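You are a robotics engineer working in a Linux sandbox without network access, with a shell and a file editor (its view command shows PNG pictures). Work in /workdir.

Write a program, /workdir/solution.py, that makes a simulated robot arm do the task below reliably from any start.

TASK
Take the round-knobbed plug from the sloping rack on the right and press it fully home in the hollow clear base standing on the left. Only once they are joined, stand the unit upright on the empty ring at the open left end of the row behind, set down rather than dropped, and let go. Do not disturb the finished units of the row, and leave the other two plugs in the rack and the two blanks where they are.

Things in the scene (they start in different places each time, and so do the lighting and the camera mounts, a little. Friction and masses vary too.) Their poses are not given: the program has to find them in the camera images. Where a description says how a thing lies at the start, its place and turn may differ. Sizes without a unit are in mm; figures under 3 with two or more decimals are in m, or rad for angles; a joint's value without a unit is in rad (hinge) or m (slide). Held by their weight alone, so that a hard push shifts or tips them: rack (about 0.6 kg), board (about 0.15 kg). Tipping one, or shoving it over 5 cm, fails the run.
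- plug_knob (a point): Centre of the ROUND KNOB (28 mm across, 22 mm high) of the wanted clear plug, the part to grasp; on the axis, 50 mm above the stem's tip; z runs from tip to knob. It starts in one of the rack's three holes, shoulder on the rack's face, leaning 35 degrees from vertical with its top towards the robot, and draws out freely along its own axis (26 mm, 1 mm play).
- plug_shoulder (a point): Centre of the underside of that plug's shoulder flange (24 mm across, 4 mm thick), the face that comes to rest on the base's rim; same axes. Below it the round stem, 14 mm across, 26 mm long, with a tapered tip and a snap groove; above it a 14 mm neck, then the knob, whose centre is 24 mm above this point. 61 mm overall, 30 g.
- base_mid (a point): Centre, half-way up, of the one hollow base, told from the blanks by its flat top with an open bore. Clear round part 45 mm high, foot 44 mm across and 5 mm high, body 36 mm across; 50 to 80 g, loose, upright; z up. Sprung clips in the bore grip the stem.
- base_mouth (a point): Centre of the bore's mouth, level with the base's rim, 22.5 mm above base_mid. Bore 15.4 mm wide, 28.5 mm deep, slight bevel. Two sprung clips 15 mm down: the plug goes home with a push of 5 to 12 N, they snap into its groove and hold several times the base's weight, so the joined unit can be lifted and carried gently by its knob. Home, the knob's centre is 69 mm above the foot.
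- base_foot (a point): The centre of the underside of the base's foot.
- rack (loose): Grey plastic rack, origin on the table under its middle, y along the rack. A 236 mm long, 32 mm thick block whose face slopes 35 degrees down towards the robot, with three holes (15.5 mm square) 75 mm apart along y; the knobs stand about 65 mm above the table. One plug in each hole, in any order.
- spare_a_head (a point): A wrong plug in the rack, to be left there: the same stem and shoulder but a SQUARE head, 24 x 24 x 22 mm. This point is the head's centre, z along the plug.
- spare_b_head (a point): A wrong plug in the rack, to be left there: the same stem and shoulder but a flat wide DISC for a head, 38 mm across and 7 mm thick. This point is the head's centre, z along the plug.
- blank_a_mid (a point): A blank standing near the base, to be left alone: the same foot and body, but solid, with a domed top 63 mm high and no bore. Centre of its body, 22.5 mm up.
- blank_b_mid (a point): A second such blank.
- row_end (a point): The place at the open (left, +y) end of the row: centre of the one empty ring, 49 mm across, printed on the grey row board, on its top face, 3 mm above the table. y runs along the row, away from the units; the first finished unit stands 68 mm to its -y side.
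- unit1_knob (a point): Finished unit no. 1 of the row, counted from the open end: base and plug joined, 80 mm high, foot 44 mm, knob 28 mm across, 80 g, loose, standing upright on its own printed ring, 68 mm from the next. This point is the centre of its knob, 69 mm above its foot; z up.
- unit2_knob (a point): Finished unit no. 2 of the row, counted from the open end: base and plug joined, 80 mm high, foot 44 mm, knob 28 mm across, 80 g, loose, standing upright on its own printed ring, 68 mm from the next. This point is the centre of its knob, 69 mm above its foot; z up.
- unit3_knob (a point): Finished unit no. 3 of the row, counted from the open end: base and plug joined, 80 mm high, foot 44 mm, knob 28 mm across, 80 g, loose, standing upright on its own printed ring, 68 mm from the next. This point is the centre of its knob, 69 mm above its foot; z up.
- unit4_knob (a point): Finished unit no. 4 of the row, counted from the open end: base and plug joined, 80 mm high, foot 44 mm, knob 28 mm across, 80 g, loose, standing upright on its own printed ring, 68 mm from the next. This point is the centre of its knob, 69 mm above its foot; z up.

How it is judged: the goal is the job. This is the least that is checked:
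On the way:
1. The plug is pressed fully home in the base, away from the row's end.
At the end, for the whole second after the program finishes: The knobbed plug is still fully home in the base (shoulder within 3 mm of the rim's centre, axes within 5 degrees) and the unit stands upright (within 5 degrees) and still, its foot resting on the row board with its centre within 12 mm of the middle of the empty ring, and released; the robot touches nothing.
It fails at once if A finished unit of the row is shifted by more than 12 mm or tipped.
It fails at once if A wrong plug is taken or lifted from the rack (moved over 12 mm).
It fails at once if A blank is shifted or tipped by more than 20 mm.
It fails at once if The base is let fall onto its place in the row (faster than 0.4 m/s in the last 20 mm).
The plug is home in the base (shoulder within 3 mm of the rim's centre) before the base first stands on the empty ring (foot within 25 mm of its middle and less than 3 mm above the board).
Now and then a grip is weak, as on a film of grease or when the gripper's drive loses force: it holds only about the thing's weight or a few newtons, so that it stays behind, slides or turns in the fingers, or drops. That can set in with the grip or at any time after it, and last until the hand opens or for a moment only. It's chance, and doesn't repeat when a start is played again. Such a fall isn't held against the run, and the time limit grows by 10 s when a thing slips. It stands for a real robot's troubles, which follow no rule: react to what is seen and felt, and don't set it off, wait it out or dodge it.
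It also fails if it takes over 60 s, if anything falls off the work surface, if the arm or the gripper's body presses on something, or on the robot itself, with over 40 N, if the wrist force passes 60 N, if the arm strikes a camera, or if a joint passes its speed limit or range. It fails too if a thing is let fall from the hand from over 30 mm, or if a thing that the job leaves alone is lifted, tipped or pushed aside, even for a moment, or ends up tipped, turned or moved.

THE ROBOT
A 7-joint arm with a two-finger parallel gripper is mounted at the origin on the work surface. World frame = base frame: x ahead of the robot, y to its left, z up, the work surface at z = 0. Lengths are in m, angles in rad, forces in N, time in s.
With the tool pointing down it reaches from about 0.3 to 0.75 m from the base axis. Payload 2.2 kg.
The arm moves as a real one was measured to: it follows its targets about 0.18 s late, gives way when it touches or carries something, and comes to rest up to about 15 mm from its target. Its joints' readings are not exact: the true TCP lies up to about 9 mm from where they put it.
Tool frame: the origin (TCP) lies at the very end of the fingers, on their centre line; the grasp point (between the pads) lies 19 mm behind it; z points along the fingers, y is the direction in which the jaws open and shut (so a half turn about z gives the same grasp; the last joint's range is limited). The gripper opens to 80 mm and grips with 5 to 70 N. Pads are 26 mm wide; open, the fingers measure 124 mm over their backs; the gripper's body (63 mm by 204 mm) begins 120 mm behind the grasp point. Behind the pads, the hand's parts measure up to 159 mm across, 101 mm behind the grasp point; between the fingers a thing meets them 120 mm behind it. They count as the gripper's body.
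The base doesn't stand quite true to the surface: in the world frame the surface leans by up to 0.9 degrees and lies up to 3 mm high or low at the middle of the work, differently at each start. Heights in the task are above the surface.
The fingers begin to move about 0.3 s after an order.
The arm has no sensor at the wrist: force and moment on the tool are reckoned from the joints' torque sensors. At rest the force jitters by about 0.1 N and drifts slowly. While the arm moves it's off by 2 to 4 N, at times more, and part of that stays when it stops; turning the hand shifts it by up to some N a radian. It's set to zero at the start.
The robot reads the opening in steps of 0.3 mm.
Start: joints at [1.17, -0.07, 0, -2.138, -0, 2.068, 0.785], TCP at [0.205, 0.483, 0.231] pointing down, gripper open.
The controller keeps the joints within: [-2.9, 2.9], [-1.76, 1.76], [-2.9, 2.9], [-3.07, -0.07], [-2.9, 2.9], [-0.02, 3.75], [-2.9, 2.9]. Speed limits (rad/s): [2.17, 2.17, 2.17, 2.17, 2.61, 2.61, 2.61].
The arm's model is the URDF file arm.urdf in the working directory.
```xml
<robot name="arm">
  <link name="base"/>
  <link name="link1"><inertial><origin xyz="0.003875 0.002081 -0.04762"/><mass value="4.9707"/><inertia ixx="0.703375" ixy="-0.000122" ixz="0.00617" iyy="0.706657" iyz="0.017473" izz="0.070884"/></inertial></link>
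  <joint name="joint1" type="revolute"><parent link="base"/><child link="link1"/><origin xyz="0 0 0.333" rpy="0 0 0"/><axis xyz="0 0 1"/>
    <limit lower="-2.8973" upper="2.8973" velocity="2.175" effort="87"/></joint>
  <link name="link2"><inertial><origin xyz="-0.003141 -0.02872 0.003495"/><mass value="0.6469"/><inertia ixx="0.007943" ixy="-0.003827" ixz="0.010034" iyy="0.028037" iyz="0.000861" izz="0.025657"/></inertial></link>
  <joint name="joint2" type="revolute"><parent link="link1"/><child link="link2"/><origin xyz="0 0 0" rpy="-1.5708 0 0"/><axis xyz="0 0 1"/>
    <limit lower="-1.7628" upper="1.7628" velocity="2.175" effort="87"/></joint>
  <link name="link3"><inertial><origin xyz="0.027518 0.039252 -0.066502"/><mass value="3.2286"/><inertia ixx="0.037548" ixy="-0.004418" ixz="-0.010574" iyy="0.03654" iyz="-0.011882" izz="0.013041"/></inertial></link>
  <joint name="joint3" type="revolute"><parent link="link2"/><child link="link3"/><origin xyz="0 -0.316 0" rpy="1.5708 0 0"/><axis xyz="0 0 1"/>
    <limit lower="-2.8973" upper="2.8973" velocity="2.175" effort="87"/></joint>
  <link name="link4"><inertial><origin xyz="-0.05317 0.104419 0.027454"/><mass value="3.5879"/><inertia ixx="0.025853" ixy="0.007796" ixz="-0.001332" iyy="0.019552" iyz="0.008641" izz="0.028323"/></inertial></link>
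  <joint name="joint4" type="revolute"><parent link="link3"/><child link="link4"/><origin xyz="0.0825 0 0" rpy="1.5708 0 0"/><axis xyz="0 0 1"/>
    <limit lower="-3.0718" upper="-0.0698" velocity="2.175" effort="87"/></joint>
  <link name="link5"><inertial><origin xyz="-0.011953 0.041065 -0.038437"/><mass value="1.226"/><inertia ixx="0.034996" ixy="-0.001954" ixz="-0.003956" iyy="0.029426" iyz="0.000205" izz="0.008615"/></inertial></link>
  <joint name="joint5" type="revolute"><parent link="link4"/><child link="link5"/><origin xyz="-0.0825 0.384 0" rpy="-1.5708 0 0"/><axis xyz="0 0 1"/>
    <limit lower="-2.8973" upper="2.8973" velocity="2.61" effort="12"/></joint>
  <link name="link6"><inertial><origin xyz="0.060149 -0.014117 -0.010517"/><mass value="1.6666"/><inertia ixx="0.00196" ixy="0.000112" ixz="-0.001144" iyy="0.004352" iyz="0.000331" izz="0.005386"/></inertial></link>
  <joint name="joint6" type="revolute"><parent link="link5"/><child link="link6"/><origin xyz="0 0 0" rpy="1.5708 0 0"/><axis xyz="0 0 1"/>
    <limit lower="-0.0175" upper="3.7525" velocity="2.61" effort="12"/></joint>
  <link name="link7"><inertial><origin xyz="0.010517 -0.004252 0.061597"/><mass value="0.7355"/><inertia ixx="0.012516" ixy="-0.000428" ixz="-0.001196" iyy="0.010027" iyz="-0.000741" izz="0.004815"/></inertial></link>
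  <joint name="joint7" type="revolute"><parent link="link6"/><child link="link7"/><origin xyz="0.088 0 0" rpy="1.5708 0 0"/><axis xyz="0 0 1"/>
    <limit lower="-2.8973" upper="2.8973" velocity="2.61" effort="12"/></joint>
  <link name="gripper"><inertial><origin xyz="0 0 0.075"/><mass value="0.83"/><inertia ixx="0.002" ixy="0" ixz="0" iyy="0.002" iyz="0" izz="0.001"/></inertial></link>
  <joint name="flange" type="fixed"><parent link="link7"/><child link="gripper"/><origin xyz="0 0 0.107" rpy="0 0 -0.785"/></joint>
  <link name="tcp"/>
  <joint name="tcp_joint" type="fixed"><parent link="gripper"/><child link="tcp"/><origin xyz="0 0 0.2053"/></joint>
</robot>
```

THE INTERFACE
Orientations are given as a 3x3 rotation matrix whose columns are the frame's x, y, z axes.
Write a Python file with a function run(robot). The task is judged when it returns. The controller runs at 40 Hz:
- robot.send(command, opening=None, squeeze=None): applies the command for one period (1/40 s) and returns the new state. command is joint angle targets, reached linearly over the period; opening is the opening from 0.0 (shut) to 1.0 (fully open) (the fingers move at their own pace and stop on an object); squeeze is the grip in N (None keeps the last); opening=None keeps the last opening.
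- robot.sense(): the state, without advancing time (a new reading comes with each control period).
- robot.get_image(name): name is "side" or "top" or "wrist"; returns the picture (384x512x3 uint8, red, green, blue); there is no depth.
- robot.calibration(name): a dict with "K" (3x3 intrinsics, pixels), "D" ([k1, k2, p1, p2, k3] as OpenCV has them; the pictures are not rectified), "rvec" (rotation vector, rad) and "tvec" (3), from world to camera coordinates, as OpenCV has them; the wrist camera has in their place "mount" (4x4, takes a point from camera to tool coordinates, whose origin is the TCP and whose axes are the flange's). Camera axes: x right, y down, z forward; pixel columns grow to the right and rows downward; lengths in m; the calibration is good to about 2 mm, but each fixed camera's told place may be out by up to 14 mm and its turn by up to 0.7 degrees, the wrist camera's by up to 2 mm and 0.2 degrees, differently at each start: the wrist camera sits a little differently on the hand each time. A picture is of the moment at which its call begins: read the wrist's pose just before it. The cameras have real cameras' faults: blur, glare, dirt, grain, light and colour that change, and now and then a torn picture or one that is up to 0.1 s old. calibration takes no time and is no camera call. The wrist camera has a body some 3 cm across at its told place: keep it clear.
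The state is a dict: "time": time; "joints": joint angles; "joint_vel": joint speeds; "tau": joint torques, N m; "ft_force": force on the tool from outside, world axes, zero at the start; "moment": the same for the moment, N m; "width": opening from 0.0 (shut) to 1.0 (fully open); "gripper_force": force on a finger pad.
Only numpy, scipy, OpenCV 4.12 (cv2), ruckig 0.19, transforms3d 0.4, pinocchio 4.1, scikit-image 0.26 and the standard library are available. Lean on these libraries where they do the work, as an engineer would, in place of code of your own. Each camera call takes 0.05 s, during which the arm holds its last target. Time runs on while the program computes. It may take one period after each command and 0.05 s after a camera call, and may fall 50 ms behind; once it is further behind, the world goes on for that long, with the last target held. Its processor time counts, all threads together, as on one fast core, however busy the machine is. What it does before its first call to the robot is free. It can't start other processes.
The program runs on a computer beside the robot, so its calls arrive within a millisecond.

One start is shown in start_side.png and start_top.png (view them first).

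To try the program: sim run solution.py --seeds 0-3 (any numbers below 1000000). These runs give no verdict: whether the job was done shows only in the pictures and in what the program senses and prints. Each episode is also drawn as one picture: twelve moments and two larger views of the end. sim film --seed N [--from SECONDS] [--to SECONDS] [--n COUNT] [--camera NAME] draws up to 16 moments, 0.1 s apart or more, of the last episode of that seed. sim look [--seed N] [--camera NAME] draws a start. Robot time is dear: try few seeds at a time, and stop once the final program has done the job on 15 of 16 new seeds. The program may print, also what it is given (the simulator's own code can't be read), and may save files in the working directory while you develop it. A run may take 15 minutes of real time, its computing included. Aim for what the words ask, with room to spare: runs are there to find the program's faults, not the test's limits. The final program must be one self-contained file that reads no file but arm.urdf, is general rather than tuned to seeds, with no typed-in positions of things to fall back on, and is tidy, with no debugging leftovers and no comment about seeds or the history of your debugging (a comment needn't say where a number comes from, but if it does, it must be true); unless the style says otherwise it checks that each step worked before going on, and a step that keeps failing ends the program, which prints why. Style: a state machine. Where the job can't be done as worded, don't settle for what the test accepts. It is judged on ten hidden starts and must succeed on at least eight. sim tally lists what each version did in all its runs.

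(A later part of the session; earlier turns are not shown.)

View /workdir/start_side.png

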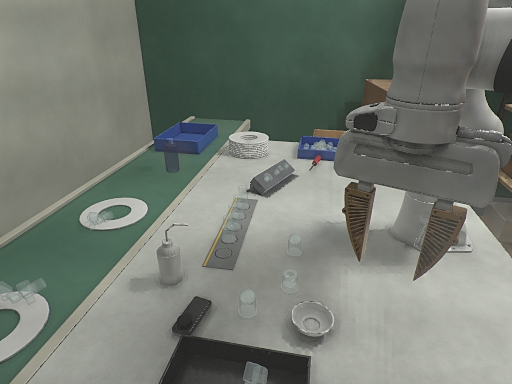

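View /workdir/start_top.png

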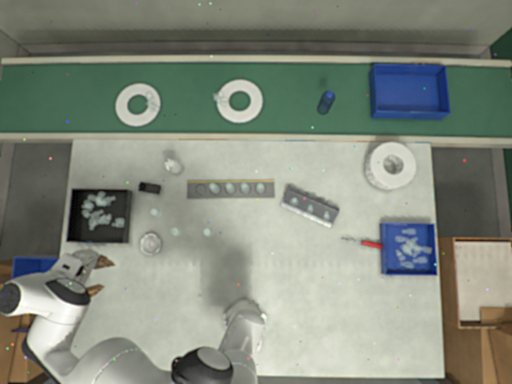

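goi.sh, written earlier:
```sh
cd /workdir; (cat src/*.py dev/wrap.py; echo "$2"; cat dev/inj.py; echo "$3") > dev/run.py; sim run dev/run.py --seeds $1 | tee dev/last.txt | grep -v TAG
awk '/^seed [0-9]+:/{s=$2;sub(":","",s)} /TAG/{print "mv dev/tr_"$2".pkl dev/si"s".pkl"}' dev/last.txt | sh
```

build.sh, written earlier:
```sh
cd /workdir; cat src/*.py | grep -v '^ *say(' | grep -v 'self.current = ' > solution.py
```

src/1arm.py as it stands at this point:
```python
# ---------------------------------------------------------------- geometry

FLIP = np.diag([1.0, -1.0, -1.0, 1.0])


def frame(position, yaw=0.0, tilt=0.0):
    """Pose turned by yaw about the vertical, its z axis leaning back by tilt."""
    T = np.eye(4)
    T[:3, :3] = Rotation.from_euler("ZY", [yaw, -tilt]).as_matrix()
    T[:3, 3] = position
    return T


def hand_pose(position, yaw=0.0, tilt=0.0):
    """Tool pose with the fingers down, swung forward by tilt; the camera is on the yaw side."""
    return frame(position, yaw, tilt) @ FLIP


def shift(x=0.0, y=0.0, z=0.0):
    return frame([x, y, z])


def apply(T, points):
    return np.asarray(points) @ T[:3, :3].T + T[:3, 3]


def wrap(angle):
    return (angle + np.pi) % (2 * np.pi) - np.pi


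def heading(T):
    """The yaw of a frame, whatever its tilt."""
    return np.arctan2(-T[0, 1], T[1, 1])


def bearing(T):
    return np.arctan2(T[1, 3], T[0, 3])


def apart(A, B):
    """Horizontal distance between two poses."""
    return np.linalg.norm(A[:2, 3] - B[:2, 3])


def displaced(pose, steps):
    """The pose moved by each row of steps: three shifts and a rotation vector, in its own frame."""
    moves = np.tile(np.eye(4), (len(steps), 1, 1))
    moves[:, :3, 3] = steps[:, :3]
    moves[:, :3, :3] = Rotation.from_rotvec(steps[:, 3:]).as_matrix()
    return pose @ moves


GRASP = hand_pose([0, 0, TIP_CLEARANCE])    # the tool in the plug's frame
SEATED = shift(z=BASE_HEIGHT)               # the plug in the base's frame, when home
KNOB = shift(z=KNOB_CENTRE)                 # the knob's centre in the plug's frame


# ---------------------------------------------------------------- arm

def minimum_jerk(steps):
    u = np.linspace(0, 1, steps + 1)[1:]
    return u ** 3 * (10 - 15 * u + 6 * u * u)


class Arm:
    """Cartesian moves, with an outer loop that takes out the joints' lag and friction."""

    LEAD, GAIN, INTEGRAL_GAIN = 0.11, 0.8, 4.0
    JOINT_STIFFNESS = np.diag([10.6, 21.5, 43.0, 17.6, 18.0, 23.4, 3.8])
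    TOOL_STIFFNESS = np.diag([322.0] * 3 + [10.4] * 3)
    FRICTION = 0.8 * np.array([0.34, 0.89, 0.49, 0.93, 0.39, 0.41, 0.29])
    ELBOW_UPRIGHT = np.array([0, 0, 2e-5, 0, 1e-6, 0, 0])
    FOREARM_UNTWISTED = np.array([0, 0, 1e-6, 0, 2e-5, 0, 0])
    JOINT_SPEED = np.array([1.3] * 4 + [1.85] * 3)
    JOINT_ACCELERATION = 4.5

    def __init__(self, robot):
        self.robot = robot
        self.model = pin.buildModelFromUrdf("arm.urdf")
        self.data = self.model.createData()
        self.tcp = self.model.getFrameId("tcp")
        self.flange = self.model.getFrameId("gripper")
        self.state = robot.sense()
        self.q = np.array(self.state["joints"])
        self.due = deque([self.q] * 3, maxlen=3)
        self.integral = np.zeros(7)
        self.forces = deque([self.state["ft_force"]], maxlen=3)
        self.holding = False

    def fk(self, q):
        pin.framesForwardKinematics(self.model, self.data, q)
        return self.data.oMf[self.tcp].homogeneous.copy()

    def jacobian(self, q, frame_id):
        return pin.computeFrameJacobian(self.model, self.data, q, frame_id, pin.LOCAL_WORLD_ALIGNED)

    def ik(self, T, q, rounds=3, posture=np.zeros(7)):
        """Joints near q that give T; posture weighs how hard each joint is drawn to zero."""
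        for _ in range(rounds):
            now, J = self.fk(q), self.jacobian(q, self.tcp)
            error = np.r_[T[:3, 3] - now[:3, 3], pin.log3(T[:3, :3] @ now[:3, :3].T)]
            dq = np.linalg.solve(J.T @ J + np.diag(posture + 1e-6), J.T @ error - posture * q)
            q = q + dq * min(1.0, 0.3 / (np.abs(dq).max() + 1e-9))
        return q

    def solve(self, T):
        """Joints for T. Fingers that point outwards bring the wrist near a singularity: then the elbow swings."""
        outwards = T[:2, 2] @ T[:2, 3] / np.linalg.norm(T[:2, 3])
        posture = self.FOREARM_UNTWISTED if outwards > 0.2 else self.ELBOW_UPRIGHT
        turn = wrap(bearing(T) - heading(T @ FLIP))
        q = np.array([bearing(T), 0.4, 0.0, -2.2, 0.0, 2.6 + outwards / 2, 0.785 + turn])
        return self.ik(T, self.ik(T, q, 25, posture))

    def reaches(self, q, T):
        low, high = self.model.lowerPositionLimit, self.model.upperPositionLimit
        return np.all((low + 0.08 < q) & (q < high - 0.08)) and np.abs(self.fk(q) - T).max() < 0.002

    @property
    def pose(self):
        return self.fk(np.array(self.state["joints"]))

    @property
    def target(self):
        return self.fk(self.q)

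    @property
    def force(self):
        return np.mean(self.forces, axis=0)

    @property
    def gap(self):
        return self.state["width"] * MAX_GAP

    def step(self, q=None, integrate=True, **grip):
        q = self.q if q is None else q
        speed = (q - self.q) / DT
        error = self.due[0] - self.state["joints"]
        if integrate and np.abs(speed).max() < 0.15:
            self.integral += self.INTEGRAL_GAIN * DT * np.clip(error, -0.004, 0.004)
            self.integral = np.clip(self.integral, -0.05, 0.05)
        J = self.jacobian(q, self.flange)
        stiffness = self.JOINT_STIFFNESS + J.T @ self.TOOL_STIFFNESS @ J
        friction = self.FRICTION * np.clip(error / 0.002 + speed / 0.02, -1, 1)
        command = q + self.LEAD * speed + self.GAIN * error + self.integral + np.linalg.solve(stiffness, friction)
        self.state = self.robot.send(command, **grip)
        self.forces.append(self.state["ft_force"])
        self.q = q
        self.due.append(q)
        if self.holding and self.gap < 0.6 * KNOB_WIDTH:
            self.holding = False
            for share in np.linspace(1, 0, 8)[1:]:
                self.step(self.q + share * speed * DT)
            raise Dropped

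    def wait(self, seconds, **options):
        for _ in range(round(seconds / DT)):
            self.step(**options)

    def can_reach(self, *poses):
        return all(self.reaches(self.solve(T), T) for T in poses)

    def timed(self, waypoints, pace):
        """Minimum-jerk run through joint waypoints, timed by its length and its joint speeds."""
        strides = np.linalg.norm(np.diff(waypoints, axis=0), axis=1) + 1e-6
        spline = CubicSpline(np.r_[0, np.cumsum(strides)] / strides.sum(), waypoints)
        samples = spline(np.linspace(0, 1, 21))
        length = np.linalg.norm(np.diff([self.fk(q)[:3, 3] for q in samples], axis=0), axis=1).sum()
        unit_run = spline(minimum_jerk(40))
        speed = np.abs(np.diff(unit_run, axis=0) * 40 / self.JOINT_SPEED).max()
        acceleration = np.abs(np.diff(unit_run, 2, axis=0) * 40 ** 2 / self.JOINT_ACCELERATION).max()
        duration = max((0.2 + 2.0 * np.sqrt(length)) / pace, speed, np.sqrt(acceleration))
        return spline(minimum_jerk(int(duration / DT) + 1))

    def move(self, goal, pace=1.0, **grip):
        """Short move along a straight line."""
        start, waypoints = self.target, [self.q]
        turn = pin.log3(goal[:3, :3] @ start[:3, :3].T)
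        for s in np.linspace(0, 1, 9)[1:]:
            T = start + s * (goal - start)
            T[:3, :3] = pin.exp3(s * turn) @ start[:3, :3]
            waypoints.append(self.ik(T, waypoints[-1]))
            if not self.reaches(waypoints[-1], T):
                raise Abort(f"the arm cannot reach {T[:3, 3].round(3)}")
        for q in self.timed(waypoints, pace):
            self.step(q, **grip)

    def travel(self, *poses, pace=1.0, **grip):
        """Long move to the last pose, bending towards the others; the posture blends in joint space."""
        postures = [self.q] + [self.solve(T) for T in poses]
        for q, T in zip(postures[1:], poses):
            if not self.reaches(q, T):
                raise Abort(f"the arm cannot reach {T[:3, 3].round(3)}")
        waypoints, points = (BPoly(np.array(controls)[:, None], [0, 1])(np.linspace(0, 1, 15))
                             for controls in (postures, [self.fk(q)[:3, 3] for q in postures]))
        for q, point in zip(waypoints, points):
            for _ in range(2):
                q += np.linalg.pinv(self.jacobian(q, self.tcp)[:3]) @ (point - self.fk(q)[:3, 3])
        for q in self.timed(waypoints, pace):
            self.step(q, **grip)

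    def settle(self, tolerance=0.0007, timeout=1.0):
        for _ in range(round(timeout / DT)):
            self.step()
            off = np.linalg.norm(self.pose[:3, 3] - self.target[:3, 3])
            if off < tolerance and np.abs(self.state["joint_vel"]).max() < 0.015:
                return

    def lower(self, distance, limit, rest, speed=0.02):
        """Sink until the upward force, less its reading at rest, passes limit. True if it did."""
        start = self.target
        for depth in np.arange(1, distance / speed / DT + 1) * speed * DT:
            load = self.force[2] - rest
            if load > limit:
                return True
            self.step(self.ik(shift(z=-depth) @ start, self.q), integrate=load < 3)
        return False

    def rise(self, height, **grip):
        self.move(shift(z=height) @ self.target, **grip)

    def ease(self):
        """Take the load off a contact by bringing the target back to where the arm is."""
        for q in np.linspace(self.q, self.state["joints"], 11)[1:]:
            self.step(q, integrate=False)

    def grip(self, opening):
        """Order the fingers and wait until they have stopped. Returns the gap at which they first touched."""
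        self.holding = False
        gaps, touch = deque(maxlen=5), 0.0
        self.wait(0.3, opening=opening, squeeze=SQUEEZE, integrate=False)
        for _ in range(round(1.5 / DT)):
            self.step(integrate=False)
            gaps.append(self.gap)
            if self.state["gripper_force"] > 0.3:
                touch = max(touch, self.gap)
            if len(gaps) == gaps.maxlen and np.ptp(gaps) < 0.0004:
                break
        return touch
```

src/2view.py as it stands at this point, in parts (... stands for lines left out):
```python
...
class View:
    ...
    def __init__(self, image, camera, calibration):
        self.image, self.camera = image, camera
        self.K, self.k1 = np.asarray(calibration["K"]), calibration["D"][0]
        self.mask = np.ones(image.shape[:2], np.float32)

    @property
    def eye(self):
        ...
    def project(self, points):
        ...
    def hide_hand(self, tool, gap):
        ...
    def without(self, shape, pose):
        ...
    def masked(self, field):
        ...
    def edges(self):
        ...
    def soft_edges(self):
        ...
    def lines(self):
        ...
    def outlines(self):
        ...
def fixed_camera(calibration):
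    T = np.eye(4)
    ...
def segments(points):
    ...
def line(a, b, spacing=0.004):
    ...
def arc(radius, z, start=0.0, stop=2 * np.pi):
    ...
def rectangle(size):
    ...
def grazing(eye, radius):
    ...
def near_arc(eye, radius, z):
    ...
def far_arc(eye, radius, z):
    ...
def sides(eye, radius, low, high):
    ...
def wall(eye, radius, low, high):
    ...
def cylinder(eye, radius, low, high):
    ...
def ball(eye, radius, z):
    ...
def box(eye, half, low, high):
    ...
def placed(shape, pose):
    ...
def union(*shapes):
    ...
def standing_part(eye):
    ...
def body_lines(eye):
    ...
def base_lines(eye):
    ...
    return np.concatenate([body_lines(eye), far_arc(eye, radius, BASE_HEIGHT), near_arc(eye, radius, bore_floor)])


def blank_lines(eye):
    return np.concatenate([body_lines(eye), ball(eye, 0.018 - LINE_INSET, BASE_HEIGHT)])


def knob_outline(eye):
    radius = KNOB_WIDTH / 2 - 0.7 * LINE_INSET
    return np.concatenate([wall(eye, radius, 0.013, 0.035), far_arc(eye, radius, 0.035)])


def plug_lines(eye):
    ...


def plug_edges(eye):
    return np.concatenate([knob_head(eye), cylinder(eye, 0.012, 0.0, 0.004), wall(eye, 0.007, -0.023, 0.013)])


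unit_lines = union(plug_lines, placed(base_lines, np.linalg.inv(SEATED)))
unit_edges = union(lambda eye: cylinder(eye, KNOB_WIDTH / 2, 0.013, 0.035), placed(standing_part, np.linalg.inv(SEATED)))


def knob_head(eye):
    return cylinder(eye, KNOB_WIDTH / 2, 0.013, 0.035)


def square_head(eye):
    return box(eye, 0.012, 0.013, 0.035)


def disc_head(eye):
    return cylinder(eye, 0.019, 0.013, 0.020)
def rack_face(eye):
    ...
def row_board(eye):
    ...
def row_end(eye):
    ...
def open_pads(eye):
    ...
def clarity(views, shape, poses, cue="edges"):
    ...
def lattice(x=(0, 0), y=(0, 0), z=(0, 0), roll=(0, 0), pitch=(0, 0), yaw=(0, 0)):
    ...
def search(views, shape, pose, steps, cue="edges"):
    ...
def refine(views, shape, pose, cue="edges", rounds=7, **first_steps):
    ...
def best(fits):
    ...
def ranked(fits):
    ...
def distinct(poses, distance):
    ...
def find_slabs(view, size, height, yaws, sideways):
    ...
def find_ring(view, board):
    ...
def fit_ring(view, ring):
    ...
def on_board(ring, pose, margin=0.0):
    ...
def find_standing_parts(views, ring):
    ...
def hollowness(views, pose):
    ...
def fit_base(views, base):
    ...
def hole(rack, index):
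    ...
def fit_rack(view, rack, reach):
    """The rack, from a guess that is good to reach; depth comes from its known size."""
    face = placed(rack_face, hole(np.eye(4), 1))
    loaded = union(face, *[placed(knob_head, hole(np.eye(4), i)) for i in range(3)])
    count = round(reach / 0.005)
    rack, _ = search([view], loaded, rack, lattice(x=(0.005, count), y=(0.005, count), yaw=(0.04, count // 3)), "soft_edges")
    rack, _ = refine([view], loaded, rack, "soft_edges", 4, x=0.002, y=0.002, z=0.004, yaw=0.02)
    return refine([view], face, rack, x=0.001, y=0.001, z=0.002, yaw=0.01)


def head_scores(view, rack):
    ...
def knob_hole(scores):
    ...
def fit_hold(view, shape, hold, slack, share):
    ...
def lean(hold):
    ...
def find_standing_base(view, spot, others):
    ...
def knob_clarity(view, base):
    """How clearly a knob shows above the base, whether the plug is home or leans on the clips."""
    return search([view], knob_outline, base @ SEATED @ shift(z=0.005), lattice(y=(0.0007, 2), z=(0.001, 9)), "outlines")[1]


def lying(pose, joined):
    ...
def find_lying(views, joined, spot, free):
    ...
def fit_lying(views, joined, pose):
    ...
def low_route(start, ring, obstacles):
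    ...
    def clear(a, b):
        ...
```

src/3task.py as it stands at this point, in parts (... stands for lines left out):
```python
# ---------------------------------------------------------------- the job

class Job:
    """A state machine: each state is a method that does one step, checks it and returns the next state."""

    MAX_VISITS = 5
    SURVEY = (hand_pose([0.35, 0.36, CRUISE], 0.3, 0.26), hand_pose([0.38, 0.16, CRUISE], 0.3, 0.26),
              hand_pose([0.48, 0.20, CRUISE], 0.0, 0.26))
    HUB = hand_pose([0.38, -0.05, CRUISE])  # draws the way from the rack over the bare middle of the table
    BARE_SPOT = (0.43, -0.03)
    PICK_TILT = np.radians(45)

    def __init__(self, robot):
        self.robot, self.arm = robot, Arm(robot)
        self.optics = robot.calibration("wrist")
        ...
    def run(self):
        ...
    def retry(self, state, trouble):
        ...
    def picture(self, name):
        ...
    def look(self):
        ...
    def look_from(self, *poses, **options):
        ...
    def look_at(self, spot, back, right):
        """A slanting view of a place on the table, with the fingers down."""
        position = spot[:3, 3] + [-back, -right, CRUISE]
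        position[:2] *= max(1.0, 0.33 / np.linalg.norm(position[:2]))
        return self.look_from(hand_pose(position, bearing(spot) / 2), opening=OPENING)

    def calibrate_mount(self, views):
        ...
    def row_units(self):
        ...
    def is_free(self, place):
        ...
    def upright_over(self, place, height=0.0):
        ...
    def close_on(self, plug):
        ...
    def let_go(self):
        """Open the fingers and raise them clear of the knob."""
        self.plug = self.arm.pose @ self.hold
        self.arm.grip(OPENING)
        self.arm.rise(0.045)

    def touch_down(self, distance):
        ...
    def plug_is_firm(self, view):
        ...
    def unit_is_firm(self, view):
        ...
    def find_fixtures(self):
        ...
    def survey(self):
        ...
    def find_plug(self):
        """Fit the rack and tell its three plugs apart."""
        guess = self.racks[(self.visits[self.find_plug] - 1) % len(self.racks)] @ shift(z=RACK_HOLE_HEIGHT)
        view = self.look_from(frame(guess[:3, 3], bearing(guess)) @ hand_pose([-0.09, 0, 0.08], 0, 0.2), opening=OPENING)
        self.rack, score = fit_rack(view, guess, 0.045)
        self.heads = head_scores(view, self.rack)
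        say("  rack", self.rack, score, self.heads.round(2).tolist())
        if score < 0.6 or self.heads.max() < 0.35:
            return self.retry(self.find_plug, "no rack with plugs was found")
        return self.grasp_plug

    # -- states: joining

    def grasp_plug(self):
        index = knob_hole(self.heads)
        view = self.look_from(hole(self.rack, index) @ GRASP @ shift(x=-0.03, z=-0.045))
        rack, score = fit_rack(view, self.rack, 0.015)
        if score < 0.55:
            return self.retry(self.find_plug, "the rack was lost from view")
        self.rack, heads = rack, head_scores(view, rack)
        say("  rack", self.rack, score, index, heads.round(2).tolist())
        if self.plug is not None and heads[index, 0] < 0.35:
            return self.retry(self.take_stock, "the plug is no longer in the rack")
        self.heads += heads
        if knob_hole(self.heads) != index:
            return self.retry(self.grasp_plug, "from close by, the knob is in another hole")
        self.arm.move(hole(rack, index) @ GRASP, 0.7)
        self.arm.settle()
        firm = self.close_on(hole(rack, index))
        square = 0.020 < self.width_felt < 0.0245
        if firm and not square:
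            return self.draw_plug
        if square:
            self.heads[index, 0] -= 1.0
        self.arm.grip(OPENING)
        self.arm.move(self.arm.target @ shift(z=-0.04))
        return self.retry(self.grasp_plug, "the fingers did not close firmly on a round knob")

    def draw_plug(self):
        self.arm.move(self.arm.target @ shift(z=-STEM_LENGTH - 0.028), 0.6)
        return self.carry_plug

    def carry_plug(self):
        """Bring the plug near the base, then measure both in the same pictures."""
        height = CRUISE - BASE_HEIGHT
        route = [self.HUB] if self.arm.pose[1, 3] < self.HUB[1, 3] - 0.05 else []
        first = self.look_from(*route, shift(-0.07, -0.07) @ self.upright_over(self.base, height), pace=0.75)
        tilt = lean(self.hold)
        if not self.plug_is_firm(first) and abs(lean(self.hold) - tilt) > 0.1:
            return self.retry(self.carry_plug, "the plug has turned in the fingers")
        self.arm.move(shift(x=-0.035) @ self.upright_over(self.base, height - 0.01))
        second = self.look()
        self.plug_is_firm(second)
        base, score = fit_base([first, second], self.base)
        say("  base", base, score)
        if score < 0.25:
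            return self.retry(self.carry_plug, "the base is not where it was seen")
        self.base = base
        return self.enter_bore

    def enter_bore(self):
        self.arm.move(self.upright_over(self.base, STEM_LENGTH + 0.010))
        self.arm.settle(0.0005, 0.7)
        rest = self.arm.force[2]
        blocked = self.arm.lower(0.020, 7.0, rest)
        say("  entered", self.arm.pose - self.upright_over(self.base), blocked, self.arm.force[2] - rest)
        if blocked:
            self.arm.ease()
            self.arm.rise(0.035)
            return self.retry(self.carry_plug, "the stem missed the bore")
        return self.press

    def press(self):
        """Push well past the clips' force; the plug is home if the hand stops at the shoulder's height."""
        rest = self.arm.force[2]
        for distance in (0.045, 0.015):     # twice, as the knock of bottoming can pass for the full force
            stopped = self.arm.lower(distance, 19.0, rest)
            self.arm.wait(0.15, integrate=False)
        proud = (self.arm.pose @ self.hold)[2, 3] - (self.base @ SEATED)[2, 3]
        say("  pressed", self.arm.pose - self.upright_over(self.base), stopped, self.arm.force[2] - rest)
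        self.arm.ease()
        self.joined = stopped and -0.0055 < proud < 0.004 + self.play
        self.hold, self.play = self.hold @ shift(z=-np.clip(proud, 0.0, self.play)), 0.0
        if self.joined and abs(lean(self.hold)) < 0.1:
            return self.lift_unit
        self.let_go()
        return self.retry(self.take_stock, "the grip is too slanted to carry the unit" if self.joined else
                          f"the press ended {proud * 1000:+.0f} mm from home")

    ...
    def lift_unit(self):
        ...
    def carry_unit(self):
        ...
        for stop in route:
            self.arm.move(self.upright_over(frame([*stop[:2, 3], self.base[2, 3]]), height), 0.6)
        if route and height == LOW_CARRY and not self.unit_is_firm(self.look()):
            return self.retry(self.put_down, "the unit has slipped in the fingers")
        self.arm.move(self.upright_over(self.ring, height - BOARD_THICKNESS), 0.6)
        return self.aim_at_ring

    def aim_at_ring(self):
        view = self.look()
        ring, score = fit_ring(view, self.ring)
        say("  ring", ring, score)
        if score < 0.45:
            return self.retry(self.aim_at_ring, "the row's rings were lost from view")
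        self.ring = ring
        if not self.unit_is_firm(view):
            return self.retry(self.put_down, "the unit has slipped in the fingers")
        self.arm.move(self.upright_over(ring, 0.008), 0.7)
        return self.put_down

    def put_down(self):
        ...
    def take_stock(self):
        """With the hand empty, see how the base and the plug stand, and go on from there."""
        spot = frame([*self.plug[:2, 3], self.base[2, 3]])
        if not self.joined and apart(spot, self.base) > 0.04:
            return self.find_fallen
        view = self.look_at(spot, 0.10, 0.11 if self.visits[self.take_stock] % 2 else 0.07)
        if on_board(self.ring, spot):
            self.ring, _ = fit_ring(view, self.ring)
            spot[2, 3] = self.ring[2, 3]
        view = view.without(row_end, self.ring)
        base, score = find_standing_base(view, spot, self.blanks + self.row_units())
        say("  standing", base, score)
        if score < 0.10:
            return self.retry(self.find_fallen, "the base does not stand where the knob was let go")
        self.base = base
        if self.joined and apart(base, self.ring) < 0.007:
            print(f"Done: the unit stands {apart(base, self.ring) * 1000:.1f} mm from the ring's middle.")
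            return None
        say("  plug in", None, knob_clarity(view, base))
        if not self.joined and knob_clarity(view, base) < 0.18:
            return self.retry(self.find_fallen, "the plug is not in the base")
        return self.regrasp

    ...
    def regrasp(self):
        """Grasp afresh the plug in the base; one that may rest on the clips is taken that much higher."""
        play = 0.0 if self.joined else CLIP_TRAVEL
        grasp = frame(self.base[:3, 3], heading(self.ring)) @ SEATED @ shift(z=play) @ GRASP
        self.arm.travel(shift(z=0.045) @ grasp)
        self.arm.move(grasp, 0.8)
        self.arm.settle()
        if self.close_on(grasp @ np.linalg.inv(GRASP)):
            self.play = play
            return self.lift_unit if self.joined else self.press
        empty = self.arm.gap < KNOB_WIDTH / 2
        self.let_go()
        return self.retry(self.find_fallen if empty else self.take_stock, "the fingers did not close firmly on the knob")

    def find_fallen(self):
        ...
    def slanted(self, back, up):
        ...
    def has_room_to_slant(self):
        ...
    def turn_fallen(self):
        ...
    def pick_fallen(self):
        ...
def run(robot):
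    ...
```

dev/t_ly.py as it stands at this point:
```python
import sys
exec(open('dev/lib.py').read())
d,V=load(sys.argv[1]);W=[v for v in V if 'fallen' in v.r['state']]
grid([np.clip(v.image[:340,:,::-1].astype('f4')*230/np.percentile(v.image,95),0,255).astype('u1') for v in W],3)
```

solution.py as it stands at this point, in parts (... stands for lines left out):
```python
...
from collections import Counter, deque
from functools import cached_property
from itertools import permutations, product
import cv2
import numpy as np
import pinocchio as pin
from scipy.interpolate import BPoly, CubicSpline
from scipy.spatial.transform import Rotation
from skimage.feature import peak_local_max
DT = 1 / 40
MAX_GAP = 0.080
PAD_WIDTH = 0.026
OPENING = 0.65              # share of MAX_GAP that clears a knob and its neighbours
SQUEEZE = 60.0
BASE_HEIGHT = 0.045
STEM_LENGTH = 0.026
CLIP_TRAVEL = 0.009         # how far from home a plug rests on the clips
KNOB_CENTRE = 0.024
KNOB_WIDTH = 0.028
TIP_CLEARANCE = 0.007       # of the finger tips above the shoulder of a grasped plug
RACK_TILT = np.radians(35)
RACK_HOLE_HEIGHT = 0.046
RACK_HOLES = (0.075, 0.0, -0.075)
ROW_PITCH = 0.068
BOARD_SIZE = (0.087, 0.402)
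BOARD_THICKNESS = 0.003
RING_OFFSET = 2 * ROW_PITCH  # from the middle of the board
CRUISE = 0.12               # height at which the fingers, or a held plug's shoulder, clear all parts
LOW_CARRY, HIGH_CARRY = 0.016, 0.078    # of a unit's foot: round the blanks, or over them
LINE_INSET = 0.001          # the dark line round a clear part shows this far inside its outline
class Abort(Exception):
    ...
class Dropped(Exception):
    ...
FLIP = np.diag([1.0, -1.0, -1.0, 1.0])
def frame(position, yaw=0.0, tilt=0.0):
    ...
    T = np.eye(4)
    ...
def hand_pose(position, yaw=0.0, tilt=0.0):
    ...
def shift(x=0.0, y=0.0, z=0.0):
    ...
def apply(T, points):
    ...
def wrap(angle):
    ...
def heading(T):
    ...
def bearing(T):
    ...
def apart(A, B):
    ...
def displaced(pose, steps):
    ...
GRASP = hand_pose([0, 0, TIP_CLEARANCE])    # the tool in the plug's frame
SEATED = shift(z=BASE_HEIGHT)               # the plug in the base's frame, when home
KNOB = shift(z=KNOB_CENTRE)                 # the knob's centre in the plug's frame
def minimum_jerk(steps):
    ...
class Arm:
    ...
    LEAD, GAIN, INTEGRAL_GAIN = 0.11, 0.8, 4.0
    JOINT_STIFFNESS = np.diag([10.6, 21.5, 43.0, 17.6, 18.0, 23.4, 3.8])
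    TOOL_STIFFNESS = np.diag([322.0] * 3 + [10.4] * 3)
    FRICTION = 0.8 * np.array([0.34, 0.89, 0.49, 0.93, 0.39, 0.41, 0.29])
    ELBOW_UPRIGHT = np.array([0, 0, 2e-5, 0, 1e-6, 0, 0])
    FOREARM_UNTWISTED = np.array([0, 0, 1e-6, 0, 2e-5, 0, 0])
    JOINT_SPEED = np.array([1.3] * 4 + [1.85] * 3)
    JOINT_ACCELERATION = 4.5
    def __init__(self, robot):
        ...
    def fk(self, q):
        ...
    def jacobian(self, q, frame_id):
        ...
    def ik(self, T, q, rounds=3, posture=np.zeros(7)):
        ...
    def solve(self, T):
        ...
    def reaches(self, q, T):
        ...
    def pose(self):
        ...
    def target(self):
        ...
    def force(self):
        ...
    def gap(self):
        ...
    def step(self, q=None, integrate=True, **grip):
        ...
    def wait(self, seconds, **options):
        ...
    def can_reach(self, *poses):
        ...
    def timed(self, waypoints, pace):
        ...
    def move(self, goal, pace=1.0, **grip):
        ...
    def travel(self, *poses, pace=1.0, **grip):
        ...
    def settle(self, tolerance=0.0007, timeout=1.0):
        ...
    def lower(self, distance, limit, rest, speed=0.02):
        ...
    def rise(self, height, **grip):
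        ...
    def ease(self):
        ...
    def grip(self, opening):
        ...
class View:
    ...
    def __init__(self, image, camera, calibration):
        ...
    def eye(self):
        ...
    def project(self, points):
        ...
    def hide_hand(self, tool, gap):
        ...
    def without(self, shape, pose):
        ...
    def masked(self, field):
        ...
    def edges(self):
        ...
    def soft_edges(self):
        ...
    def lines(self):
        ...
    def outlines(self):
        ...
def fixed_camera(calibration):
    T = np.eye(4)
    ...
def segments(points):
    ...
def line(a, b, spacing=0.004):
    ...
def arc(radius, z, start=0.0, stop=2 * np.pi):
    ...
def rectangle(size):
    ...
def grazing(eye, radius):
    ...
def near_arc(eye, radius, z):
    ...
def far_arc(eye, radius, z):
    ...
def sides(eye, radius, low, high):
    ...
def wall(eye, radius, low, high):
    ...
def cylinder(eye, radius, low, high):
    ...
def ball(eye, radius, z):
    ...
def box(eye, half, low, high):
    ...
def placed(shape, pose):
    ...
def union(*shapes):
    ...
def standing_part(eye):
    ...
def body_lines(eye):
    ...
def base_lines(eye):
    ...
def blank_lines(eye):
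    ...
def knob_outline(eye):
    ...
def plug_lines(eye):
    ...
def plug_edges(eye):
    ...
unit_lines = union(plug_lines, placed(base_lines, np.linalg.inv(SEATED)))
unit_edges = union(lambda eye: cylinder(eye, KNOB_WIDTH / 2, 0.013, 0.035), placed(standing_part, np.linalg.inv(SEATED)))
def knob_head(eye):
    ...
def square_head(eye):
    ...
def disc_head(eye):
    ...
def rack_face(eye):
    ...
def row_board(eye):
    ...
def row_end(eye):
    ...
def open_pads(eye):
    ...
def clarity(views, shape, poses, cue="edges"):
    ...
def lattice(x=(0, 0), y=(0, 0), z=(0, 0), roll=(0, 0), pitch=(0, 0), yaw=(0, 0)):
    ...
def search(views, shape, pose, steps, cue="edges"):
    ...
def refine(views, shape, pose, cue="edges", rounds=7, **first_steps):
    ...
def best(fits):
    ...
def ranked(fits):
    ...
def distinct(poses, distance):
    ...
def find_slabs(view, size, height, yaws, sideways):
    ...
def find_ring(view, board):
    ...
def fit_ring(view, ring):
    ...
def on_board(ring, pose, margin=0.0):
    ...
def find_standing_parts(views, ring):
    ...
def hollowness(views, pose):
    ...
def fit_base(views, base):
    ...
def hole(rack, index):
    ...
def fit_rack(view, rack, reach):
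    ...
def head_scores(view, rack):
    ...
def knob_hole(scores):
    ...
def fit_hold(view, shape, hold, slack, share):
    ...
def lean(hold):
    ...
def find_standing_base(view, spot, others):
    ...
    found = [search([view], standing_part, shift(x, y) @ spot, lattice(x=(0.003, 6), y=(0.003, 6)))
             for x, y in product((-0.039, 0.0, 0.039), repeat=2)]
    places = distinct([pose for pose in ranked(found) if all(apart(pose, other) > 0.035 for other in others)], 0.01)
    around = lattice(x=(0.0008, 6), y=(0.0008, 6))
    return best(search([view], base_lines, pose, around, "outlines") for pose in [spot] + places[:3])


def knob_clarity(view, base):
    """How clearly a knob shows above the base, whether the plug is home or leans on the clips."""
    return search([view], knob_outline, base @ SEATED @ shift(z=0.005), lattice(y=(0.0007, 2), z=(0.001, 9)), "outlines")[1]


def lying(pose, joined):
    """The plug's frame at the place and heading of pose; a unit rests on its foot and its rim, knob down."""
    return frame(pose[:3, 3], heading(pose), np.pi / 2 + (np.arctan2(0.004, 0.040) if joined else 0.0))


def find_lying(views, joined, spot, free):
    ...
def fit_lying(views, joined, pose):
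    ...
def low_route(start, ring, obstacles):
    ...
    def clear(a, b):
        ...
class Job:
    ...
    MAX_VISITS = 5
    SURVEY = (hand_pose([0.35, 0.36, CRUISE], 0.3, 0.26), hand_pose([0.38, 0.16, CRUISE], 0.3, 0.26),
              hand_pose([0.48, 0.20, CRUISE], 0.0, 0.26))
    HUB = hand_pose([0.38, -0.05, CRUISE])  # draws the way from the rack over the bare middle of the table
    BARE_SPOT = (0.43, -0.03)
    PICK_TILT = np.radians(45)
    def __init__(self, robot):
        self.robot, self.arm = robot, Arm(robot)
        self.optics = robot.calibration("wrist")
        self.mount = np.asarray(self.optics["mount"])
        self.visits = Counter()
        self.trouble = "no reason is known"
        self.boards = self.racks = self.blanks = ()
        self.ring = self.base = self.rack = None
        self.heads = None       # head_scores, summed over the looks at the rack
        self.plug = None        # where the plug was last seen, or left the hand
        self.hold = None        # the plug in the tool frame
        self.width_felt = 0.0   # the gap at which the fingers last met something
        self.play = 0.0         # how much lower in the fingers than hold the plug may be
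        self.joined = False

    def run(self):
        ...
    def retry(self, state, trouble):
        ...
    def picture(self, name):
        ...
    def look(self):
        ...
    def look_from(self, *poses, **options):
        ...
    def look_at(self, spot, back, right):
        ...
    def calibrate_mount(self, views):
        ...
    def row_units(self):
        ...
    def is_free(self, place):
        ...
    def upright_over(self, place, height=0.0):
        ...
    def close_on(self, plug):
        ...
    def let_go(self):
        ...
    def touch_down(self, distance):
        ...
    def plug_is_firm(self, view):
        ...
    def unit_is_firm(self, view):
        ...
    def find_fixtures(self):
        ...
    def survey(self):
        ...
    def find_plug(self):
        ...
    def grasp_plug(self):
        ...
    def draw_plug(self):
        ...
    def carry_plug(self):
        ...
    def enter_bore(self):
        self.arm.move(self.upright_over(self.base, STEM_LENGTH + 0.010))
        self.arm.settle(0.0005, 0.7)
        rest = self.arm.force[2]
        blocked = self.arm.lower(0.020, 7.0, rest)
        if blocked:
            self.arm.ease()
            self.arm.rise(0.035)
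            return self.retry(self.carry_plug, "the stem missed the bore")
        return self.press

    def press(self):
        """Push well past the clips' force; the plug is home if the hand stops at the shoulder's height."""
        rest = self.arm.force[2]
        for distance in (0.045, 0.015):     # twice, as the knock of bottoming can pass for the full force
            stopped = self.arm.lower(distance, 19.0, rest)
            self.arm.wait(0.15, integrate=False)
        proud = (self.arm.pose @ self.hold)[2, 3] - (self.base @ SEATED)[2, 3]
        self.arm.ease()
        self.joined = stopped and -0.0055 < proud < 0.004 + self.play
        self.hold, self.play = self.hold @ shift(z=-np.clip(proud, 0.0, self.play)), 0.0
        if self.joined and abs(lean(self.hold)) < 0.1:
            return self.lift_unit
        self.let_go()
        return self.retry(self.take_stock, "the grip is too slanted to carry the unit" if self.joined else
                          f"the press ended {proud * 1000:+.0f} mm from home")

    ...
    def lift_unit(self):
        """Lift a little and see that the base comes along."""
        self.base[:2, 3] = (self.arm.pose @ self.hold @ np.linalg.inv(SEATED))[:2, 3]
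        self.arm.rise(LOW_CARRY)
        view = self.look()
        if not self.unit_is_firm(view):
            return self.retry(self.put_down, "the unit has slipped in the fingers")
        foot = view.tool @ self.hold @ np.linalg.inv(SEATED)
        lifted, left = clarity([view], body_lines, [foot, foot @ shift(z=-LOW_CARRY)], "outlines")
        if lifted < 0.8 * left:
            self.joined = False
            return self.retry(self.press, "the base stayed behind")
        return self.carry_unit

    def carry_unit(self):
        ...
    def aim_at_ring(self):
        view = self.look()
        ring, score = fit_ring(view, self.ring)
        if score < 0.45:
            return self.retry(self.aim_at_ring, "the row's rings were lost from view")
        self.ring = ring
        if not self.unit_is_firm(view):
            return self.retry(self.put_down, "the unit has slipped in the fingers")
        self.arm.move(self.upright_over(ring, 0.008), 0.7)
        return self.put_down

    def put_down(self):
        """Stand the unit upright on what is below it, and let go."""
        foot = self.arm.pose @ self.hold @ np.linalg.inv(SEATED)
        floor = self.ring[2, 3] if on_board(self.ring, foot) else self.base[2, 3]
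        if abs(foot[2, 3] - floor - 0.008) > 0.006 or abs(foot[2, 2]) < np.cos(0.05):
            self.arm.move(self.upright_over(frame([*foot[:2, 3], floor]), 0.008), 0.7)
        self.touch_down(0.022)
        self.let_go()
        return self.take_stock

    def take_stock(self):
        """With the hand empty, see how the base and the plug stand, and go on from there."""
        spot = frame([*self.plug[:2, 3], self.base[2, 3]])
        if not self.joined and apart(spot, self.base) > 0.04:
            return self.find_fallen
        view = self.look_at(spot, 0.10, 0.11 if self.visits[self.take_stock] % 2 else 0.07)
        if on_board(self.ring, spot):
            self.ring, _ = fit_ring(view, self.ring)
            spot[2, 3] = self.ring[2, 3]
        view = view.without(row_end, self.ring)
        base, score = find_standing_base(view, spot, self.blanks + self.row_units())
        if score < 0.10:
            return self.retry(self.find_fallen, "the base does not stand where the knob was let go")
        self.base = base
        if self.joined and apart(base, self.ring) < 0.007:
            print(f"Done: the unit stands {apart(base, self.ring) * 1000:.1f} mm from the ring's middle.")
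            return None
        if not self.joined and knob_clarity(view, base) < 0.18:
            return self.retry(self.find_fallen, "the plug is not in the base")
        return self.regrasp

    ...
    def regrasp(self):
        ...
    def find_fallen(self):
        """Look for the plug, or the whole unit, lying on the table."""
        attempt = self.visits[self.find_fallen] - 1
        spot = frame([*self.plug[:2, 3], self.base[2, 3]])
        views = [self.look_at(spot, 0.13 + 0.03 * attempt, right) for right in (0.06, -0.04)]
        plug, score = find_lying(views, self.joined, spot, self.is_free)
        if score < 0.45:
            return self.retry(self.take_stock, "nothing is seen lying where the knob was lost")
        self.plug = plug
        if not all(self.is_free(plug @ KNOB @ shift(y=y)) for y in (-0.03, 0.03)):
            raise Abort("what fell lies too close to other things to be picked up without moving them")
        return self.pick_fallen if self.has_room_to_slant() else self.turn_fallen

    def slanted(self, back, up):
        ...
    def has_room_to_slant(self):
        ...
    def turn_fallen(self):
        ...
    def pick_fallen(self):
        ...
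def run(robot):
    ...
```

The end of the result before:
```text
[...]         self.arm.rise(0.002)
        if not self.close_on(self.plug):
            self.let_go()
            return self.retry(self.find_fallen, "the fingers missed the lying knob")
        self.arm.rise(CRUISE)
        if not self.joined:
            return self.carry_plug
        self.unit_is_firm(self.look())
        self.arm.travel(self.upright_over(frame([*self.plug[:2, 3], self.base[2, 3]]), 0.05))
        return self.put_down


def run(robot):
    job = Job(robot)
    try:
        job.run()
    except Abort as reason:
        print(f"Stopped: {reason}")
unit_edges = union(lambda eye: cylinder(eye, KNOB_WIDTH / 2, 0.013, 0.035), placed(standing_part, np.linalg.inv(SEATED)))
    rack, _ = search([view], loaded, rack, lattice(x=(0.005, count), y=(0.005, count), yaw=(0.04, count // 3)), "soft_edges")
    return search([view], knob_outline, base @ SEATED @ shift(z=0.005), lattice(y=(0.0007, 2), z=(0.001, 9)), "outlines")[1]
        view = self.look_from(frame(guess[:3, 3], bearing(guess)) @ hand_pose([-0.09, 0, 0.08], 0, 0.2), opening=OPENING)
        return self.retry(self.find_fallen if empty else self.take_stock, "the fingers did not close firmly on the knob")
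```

```bash
cd /workdir; python - <<'E'
def sub(f,*pairs):
    s=open(f).read()
    for a,b in pairs:
        assert a in s,a
        s=s.replace(a,b)
    open(f,'w').write(s)
sub('src/1arm.py',('''def displaced(''','''def not_too_near(T):
    """The pose, moved out from the robot's axis if the elbow could not fold that far."""
    return shift(*T[:2, 3] * max(0.0, 0.33 / np.linalg.norm(T[:2, 3]) - 1)) @ T


def displaced('''),
('''    def step(self, q=None, integrate=True, **grip):
''','''    def step(self, q=None, integrate=True, **grip):
        """One control period. Brakes and raises Dropped if the fingers close up while holding."""
'''))
sub('src/2view.py',
("unit_edges = union(lambda eye: cylinder(eye, KNOB_WIDTH / 2, 0.013, 0.035), placed(standing_part, np.linalg.inv(SEATED)))","unit_edges = union(knob_head, placed(standing_part, np.linalg.inv(SEATED)))"),
('''def knob_head(eye):
    return cylinder(eye, KNOB_WIDTH / 2, 0.013, 0.035)


''',''),
("def knob_outline(eye):",'''def knob_head(eye):
    return cylinder(eye, KNOB_WIDTH / 2, 0.013, 0.035)


def knob_outline(eye):'''),
('''    rack, _ = search([view], loaded, rack, lattice(x=(0.005, count), y=(0.005, count), yaw=(0.04, count // 3)), "soft_edges")''','''    around = lattice(x=(0.005, count), y=(0.005, count), yaw=(0.04, count // 3))
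    rack, _ = search([view], loaded, rack, around, "soft_edges")'''),
('''    return search([view], knob_outline, base @ SEATED @ shift(z=0.005), lattice(y=(0.0007, 2), z=(0.001, 9)), "outlines")[1]''','''    around = lattice(y=(0.0007, 2), z=(0.001, 9))
    return search([view], knob_outline, base @ SEATED @ shift(z=0.005), around, "outlines")[1]'''),
("        self.mask = np.ones(image.shape[:2], np.float32)\n","        self.mask = np.ones(image.shape[:2], np.float32)\n        self.tool = None\n"))
sub('src/3task.py',
('''        position = spot[:3, 3] + [-back, -right, CRUISE]
        position[:2] *= max(1.0, 0.33 / np.linalg.norm(position[:2]))
        return self.look_from(hand_pose(position, bearing(spot) / 2), opening=OPENING)''','''        pose = hand_pose(spot[:3, 3] + [-back, -right, CRUISE], bearing(spot) / 2)
        return self.look_from(not_too_near(pose), opening=OPENING)'''),
('''        first = self.look_from(*route, shift(-0.07, -0.07) @ self.upright_over(self.base, height), pace=0.75)''','''        beside = not_too_near(shift(-0.07, -0.07) @ self.upright_over(self.base, height))
        first = self.look_from(*route, beside, pace=0.75)'''),
("self.arm.rise(0.045)","self.arm.rise(0.055)"),("-0.0055 < proud","-0.006 < proud"),
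('''        view = self.look_from(frame(guess[:3, 3], bearing(guess)) @ hand_pose([-0.09, 0, 0.08], 0, 0.2), opening=OPENING)''','''        before = frame(guess[:3, 3], bearing(guess)) @ hand_pose([-0.09, 0, 0.08], 0, 0.2)
        view = self.look_from(before, opening=OPENING)'''),
('''"the fingers did not close firmly on the knob")''','''"the fingers did not grip the knob")'''),
("        if score < 0.10:\n","        if score < (0.10 if on_board(self.ring, spot) else 0.25):   # its lines are fainter on the grey board\n"),
("    def grasp_plug(self):\n",'    def grasp_plug(self):\n        """Look again from the posture of the grasp, close on the knob and feel its width."""\n'),
("    def draw_plug(self):\n",'    def draw_plug(self):\n        """Pull along the plug\'s axis; should it stay behind, the fingers close up and Dropped is raised."""\n'),
("    def enter_bore(self):\n",'    def enter_bore(self):\n        """Lower the stem into the bore, short of the clips; any real force means that it has missed."""\n'),
("    def aim_at_ring(self):\n",'    def aim_at_ring(self):\n        """Fit the ring again from just above it, and bring the foot over its middle."""\n'),
("    SURVEY = (","    # Places for the hand: the camera's viewpoints over the left of the table, and its bare middle.\n    SURVEY = ("),
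("  # draws the way from the rack over the bare middle of the table",""))
E
cat > dev/kin4.py <<'E'
exec(open('dev/lib.py').read())
class K(Arm):
    def step(s,q):s.q=q;s.tr.append(s.fk(q)[:3,3]);s.Q.append(q)
rng=np.random.default_rng(0);bad=0;T=[];vm=0;zm=1
for i in range(150):
    r=rng.uniform(.54,.74);az=rng.uniform(-.75,-.38);yaw=az+rng.uniform(-.28,.28);k=i%3
    R=frame([r*np.cos(az),r*np.sin(az),.046],yaw);G=hole(R,k)@GRASP
    b=rng.uniform([.36,.12],[.6,.39]);B=hand_pose([*b,.127])
    a=K(Fake());a.q=a.solve(Job.SURVEY[2]);a.tr=[];a.Q=[]
    try:
        a.travel(frame(R[:3,3],az)@hand_pose([-.09,0,.08],0,.2));a.travel(G@shift(x=-.03,z=-.045));a.move(G,.7);a.move(G@shift(z=-.054),.6);n=len(a.tr)
        a.travel(Job.HUB,not_too_near(shift(-.07,-.07)@B),pace=.75);zm=min(zm,min(p[2] for p in a.tr[n:]));a.move(shift(x=-.035)@B);a.move(shift(z=-.08)@B)
        T.append(len(a.tr)/40);vm=max(vm,np.abs(np.diff(a.Q,axis=0)).max()*40)
    except Abort as e:bad+=1;print(round(r,3),round(az,2),round(yaw-az,2),k,e,a.q)
print(bad,np.percentile(T,[50,90,100]),vm,zm)
E
OMP_NUM_THREADS=1 python dev/kin4.py
sh dev/goi.sh 17 "WHEN='cur==\"enter_bore\" and p[2]-j.base[2,3]<.074';LONG=90;WIDE=.358"| sed -n '1,2p;18,$p'
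sh dev/goi.sh 9 "WHEN='cur==\"carry_unit\" and p[2]>.12 and p[1]<.2';LONG=8;WIDE=.42"| sed -n '1,2p;24,$p'
```

```text
0 [ 9.075 10.73  12.625] 1.6423610243455755 0.08060018874934743
seed 17: ran (50.42 s, 4.72 s of it while the program computed)
  peaks (forces smoothed over 0.04 s; joint_speed as a share of its limit): {'wrist_N': 22.68, 'joint_speed': 0.61}
     18.1   base [481.2 213.8   6.9] 0.489
     18.1 enter_bore 
     20.3 INJECT 
     20.5   entered [-0.2  0.2 17.7] False 0.754
     20.5 press 
     23.0   pressed [  0.9   0.2 -11.6] True 22.072
    24.7 s: the press ended -12 mm from home
     24.7 take_stock 
     26.3   standing [480.3 213.4   6.9] 0.455
     26.3   plug in  0.134
    26.1 s: the plug is not in the base
     26.3 find_fallen 
     29.5   lying  [0.25, 0.2, 0.28, 0.26, 0.27, 0.31, 0.31, 0.31, 0.29, 0.2, 0.17, 0.15, 0.12, 0.1, 0.39, 0.24]
     29.5   lying [654.4  -2.2  20.9] 0.39
    28.7 s: nothing is seen lying where the knob was lost
     29.5 take_stock 
     30.8   standing [480.3 214.2   6.9] 0.453
     30.8   plug in  0.179
    30.7 s: the plug is not in the base
     30.8 find_fallen 
     34.2   lying  [0.3, 0.3, 0.29, 0.26, 0.26, 0.25, 0.21, 0.16, 0.28, 0.34, 0.13, 0.14, 0.14, 0.15, 0.14, 0.13]
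     34.2   lying [286.7 412.9  20.9] 0.341
    33.4 s: nothing is seen lying where the knob was lost
     34.2 take_stock 
     35.6   standing [479.7 213.4   6.9] 0.431
     35.6   plug in  0.121
    35.4 s: the plug is not in the base
     35.6 find_fallen 
     39.1   lying  [0.32, 0.35, 0.26, 0.26, 0.17, 0.17, 0.31, 0.34, 0.39, 0.39, 0.14, 0.13, 0.16, 0.14, 0.16, 0.15]
     39.1   lying [285.8 414.6  20.9] 0.392
    38.2 s: nothing is seen lying where the knob was lost
     39.1 take_stock 
     40.8   standing [480.3 214.2   6.9] 0.45
     40.8   plug in  0.177
    40.7 s: the plug is not in the base
     40.8 find_fallen 
     44.2   lying  [0.31, 0.31, 0.32, 0.3, 0.28, 0.16, 0.39, 0.4, 0.18, 0.17, 0.16, 0.16, 0.09, 0.08, 0.17, 0.15]
     44.2   lying [285.5 417.6  20.9] 0.4
    43.5 s: nothing is seen lying where the knob was lost
     44.2 take_stock 
     45.8   standing [480.5 213.4   6.9] 0.437
     45.8   plug in  0.141
    45.6 s: the plug is not in the base
     45.8 find_fallen 
     49.0   lying  [0.34, 0.34, 0.26, 0.25, 0.29, 0.27, 0.38, 0.38, 0.14, 0.12, 0.13, 0.13, 0.16, 0.17, 0.28, 0.21]
     49.0   lying [287.1 414.3  20.9] 0.385
    48.2 s: nothing is seen lying where the knob was lost
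     49.0 take_stock 
    Stopped: take_stock keeps failing: nothing is seen lying where the knob was lost
seed 17 drawn, picture: /workdir/pics/film_32_17.png
1 run
seed 9: stopped at 60.00 s: out of time (60.0 s, 2.11 s of it while the program computed)
  peaks (forces smoothed over 0.04 s; joint_speed as a share of its limit): {'wrist_N': 23.36, 'joint_speed': 0.71}
     24.3   hold [-0.2  0.2  0. ] 0.37 [0.81  0.188 0.89 ] 0.014 0.388 0.954
     24.3   lifted  0.397 0.178
     24.3 carry_unit 
     25.0   route  0.078 [[0.469, 0.118]]
     25.8 INJECT 
    27.3 s: the knob left the fingers
     27.3 take_stock 
     28.7   standing [438.6 108.5   1. ] 0.216
    28.6 s: the base does not stand where the knob was let go
     28.7 find_fallen 
     32.4   lying  [0.19, 0.19, 0.96, 0.96, 0.45, 0.2, 0.4, 0.44, 0.1, 0.1, 0.15, 0.09, 0.15, 0.17, 0.11, 0.1]
     32.4   lying [422.8 106.1  15.9] 0.964
     32.4 turn_fallen 
     35.5   grip [23.8  0.  -9.7] 0.027 0.024 60.0
     40.8 pick_fallen 
     42.6   lying [424.6  -8.6  14.8] 0.721
     46.0   grip [14.4  0.   7.1] 0.026 0.024 60.036
     47.9   hold [ 1.5 -0.2  0. ] 0.213 [ 1.848 -0.185 -1.16 ] -0.052 0.317 0.672
     51.0 put_down 
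     53.4   down [ 4.227e+02 -8.900e+00 -2.000e-01] 0.001
     54.8 take_stock 
     56.4   standing [425.9 -11.5   1. ] 0.512
     56.4   plug in  0.429
     56.4 regrasp 
     59.8   grip [0.7 0.  6.7] 0.029 0.024 60.0
     59.8 lift_unit 
seed 9 drawn, picture: /workdir/pics/film_33_9.png
1 run
```

```bash
cd /workdir; python - <<'E'
def sub(f,*pairs):
    s=open(f).read()
    for a,b in pairs:
        assert a in s,a
        s=s.replace(a,b)
    open(f,'w').write(s)
s=open('src/2view.py').read();i=s.index('def knob_clarity');j=s.index('def lying(');open('src/2view.py','w').write(s[:i]+s[j:])
sub('src/3task.py',
('''        say("  plug in", None, knob_clarity(view, base))
        if not self.joined and knob_clarity(view, base) < 0.18:
            return self.retry(self.find_fallen, "the plug is not in the base")
''',''),
('''        spot = frame([*self.plug[:2, 3], self.base[2, 3]])
        if not self.joined and apart(spot, self.base) > 0.04:
            return self.find_fallen
''','''        if not (self.joined or self.in_bore):
            return self.find_fallen
        spot = frame([*self.plug[:2, 3], self.base[2, 3]])
'''),
("        self.joined = False\n\n    def run","        self.in_bore = False    # whether the stem may be in the bore\n        self.joined = False     # whether it has been pressed home\n\n    def run"),
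('''        blocked = self.arm.lower(0.020, 7.0, rest)
''','''        self.in_bore = True
        blocked = self.arm.lower(0.020, 7.0, rest)
'''),
('''        if blocked:
''','''        if blocked:
            self.in_bore = False
'''),
('''        self.let_go()
        return self.retry(self.find_fallen if empty''','''        self.in_bore = not empty
        self.let_go()
        return self.retry(self.find_fallen if empty'''),
("        if score < 0.45:\n            return self.retry(self.take_stock, \"nothing","        if score < 0.47:\n            return self.retry(self.take_stock, \"nothing"))
E
sh dev/goi.sh 17 "WHEN='cur==\"enter_bore\" and p[2]-j.base[2,3]<.074';LONG=90;WIDE=.358"| sed -n '1,2p;18,$p'; sh dev/build.sh; awk 'length>120' solution.py; grep -n "say\|current\|seed" solution.py; python -m pyflakes solution.py 2>&1 | head -3; wc -l solution.py
```

```text
seed 17: stopped at 60.00 s: out of time (60.0 s, 1.86 s of it while the program computed)
  peaks (forces smoothed over 0.04 s; joint_speed as a share of its limit): {'wrist_N': 22.83, 'joint_speed': 0.7}
     17.9   base [481.5 213.9   7.3] 0.503
     17.9 enter_bore 
     20.2 INJECT 
     20.3   entered [-0.2  0.2 17.7] False 0.753
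     20.3 press 
     22.8   pressed [  1.1   0.4 -11.9] True 21.547
    23.6 s: the knob left the fingers
     23.6 take_stock 
     25.3   standing [480.  213.1   7.3] 0.533
     25.3 regrasp 
     28.8   grip [-0.   0.   6.9] 0.0 0.001 0.0
    30.5 s: the fingers did not grip the knob
     30.5 find_fallen 
     34.3   lying  [0.27, 0.22, 0.33, 0.16, 0.25, 0.25, 0.25, 0.19, 0.72, 0.33, 0.28, 0.31, 0.15, 0.14, 0.12, 0.1]
     34.3   lying [352.1 219.7  21.3] 0.715
     34.3 turn_fallen 
     39.6   grip [24.2  0.  -7.8] 0.026 0.024 60.0
     44.4 pick_fallen 
     46.5   lying [423.8 -13.   21.3] 0.695
     50.2   grip [12.9  0.   8.4] 0.026 0.024 59.955
     51.1 carry_plug 
     54.5   hold [-1.5 -1.1  0. ] 0.135 [-5.11  -1.129 -8.28 ] -0.097 0.269 0.5
     56.0   hold [1.1 0.4 0. ] 0.17 [1.981 0.375 7.107] -0.027 0.21 0.811
     56.0   basez [476.3 210.5   3.6] 7.346
     56.0   base [477.  209.5   6.1] 0.535
     56.0 enter_bore 
     58.3   entered [-0.6 -0.  18.5] False 1.515
     58.3 press 
seed 17 drawn, picture: /workdir/pics/film_34_17.png
1 run
1197 solution.py
```

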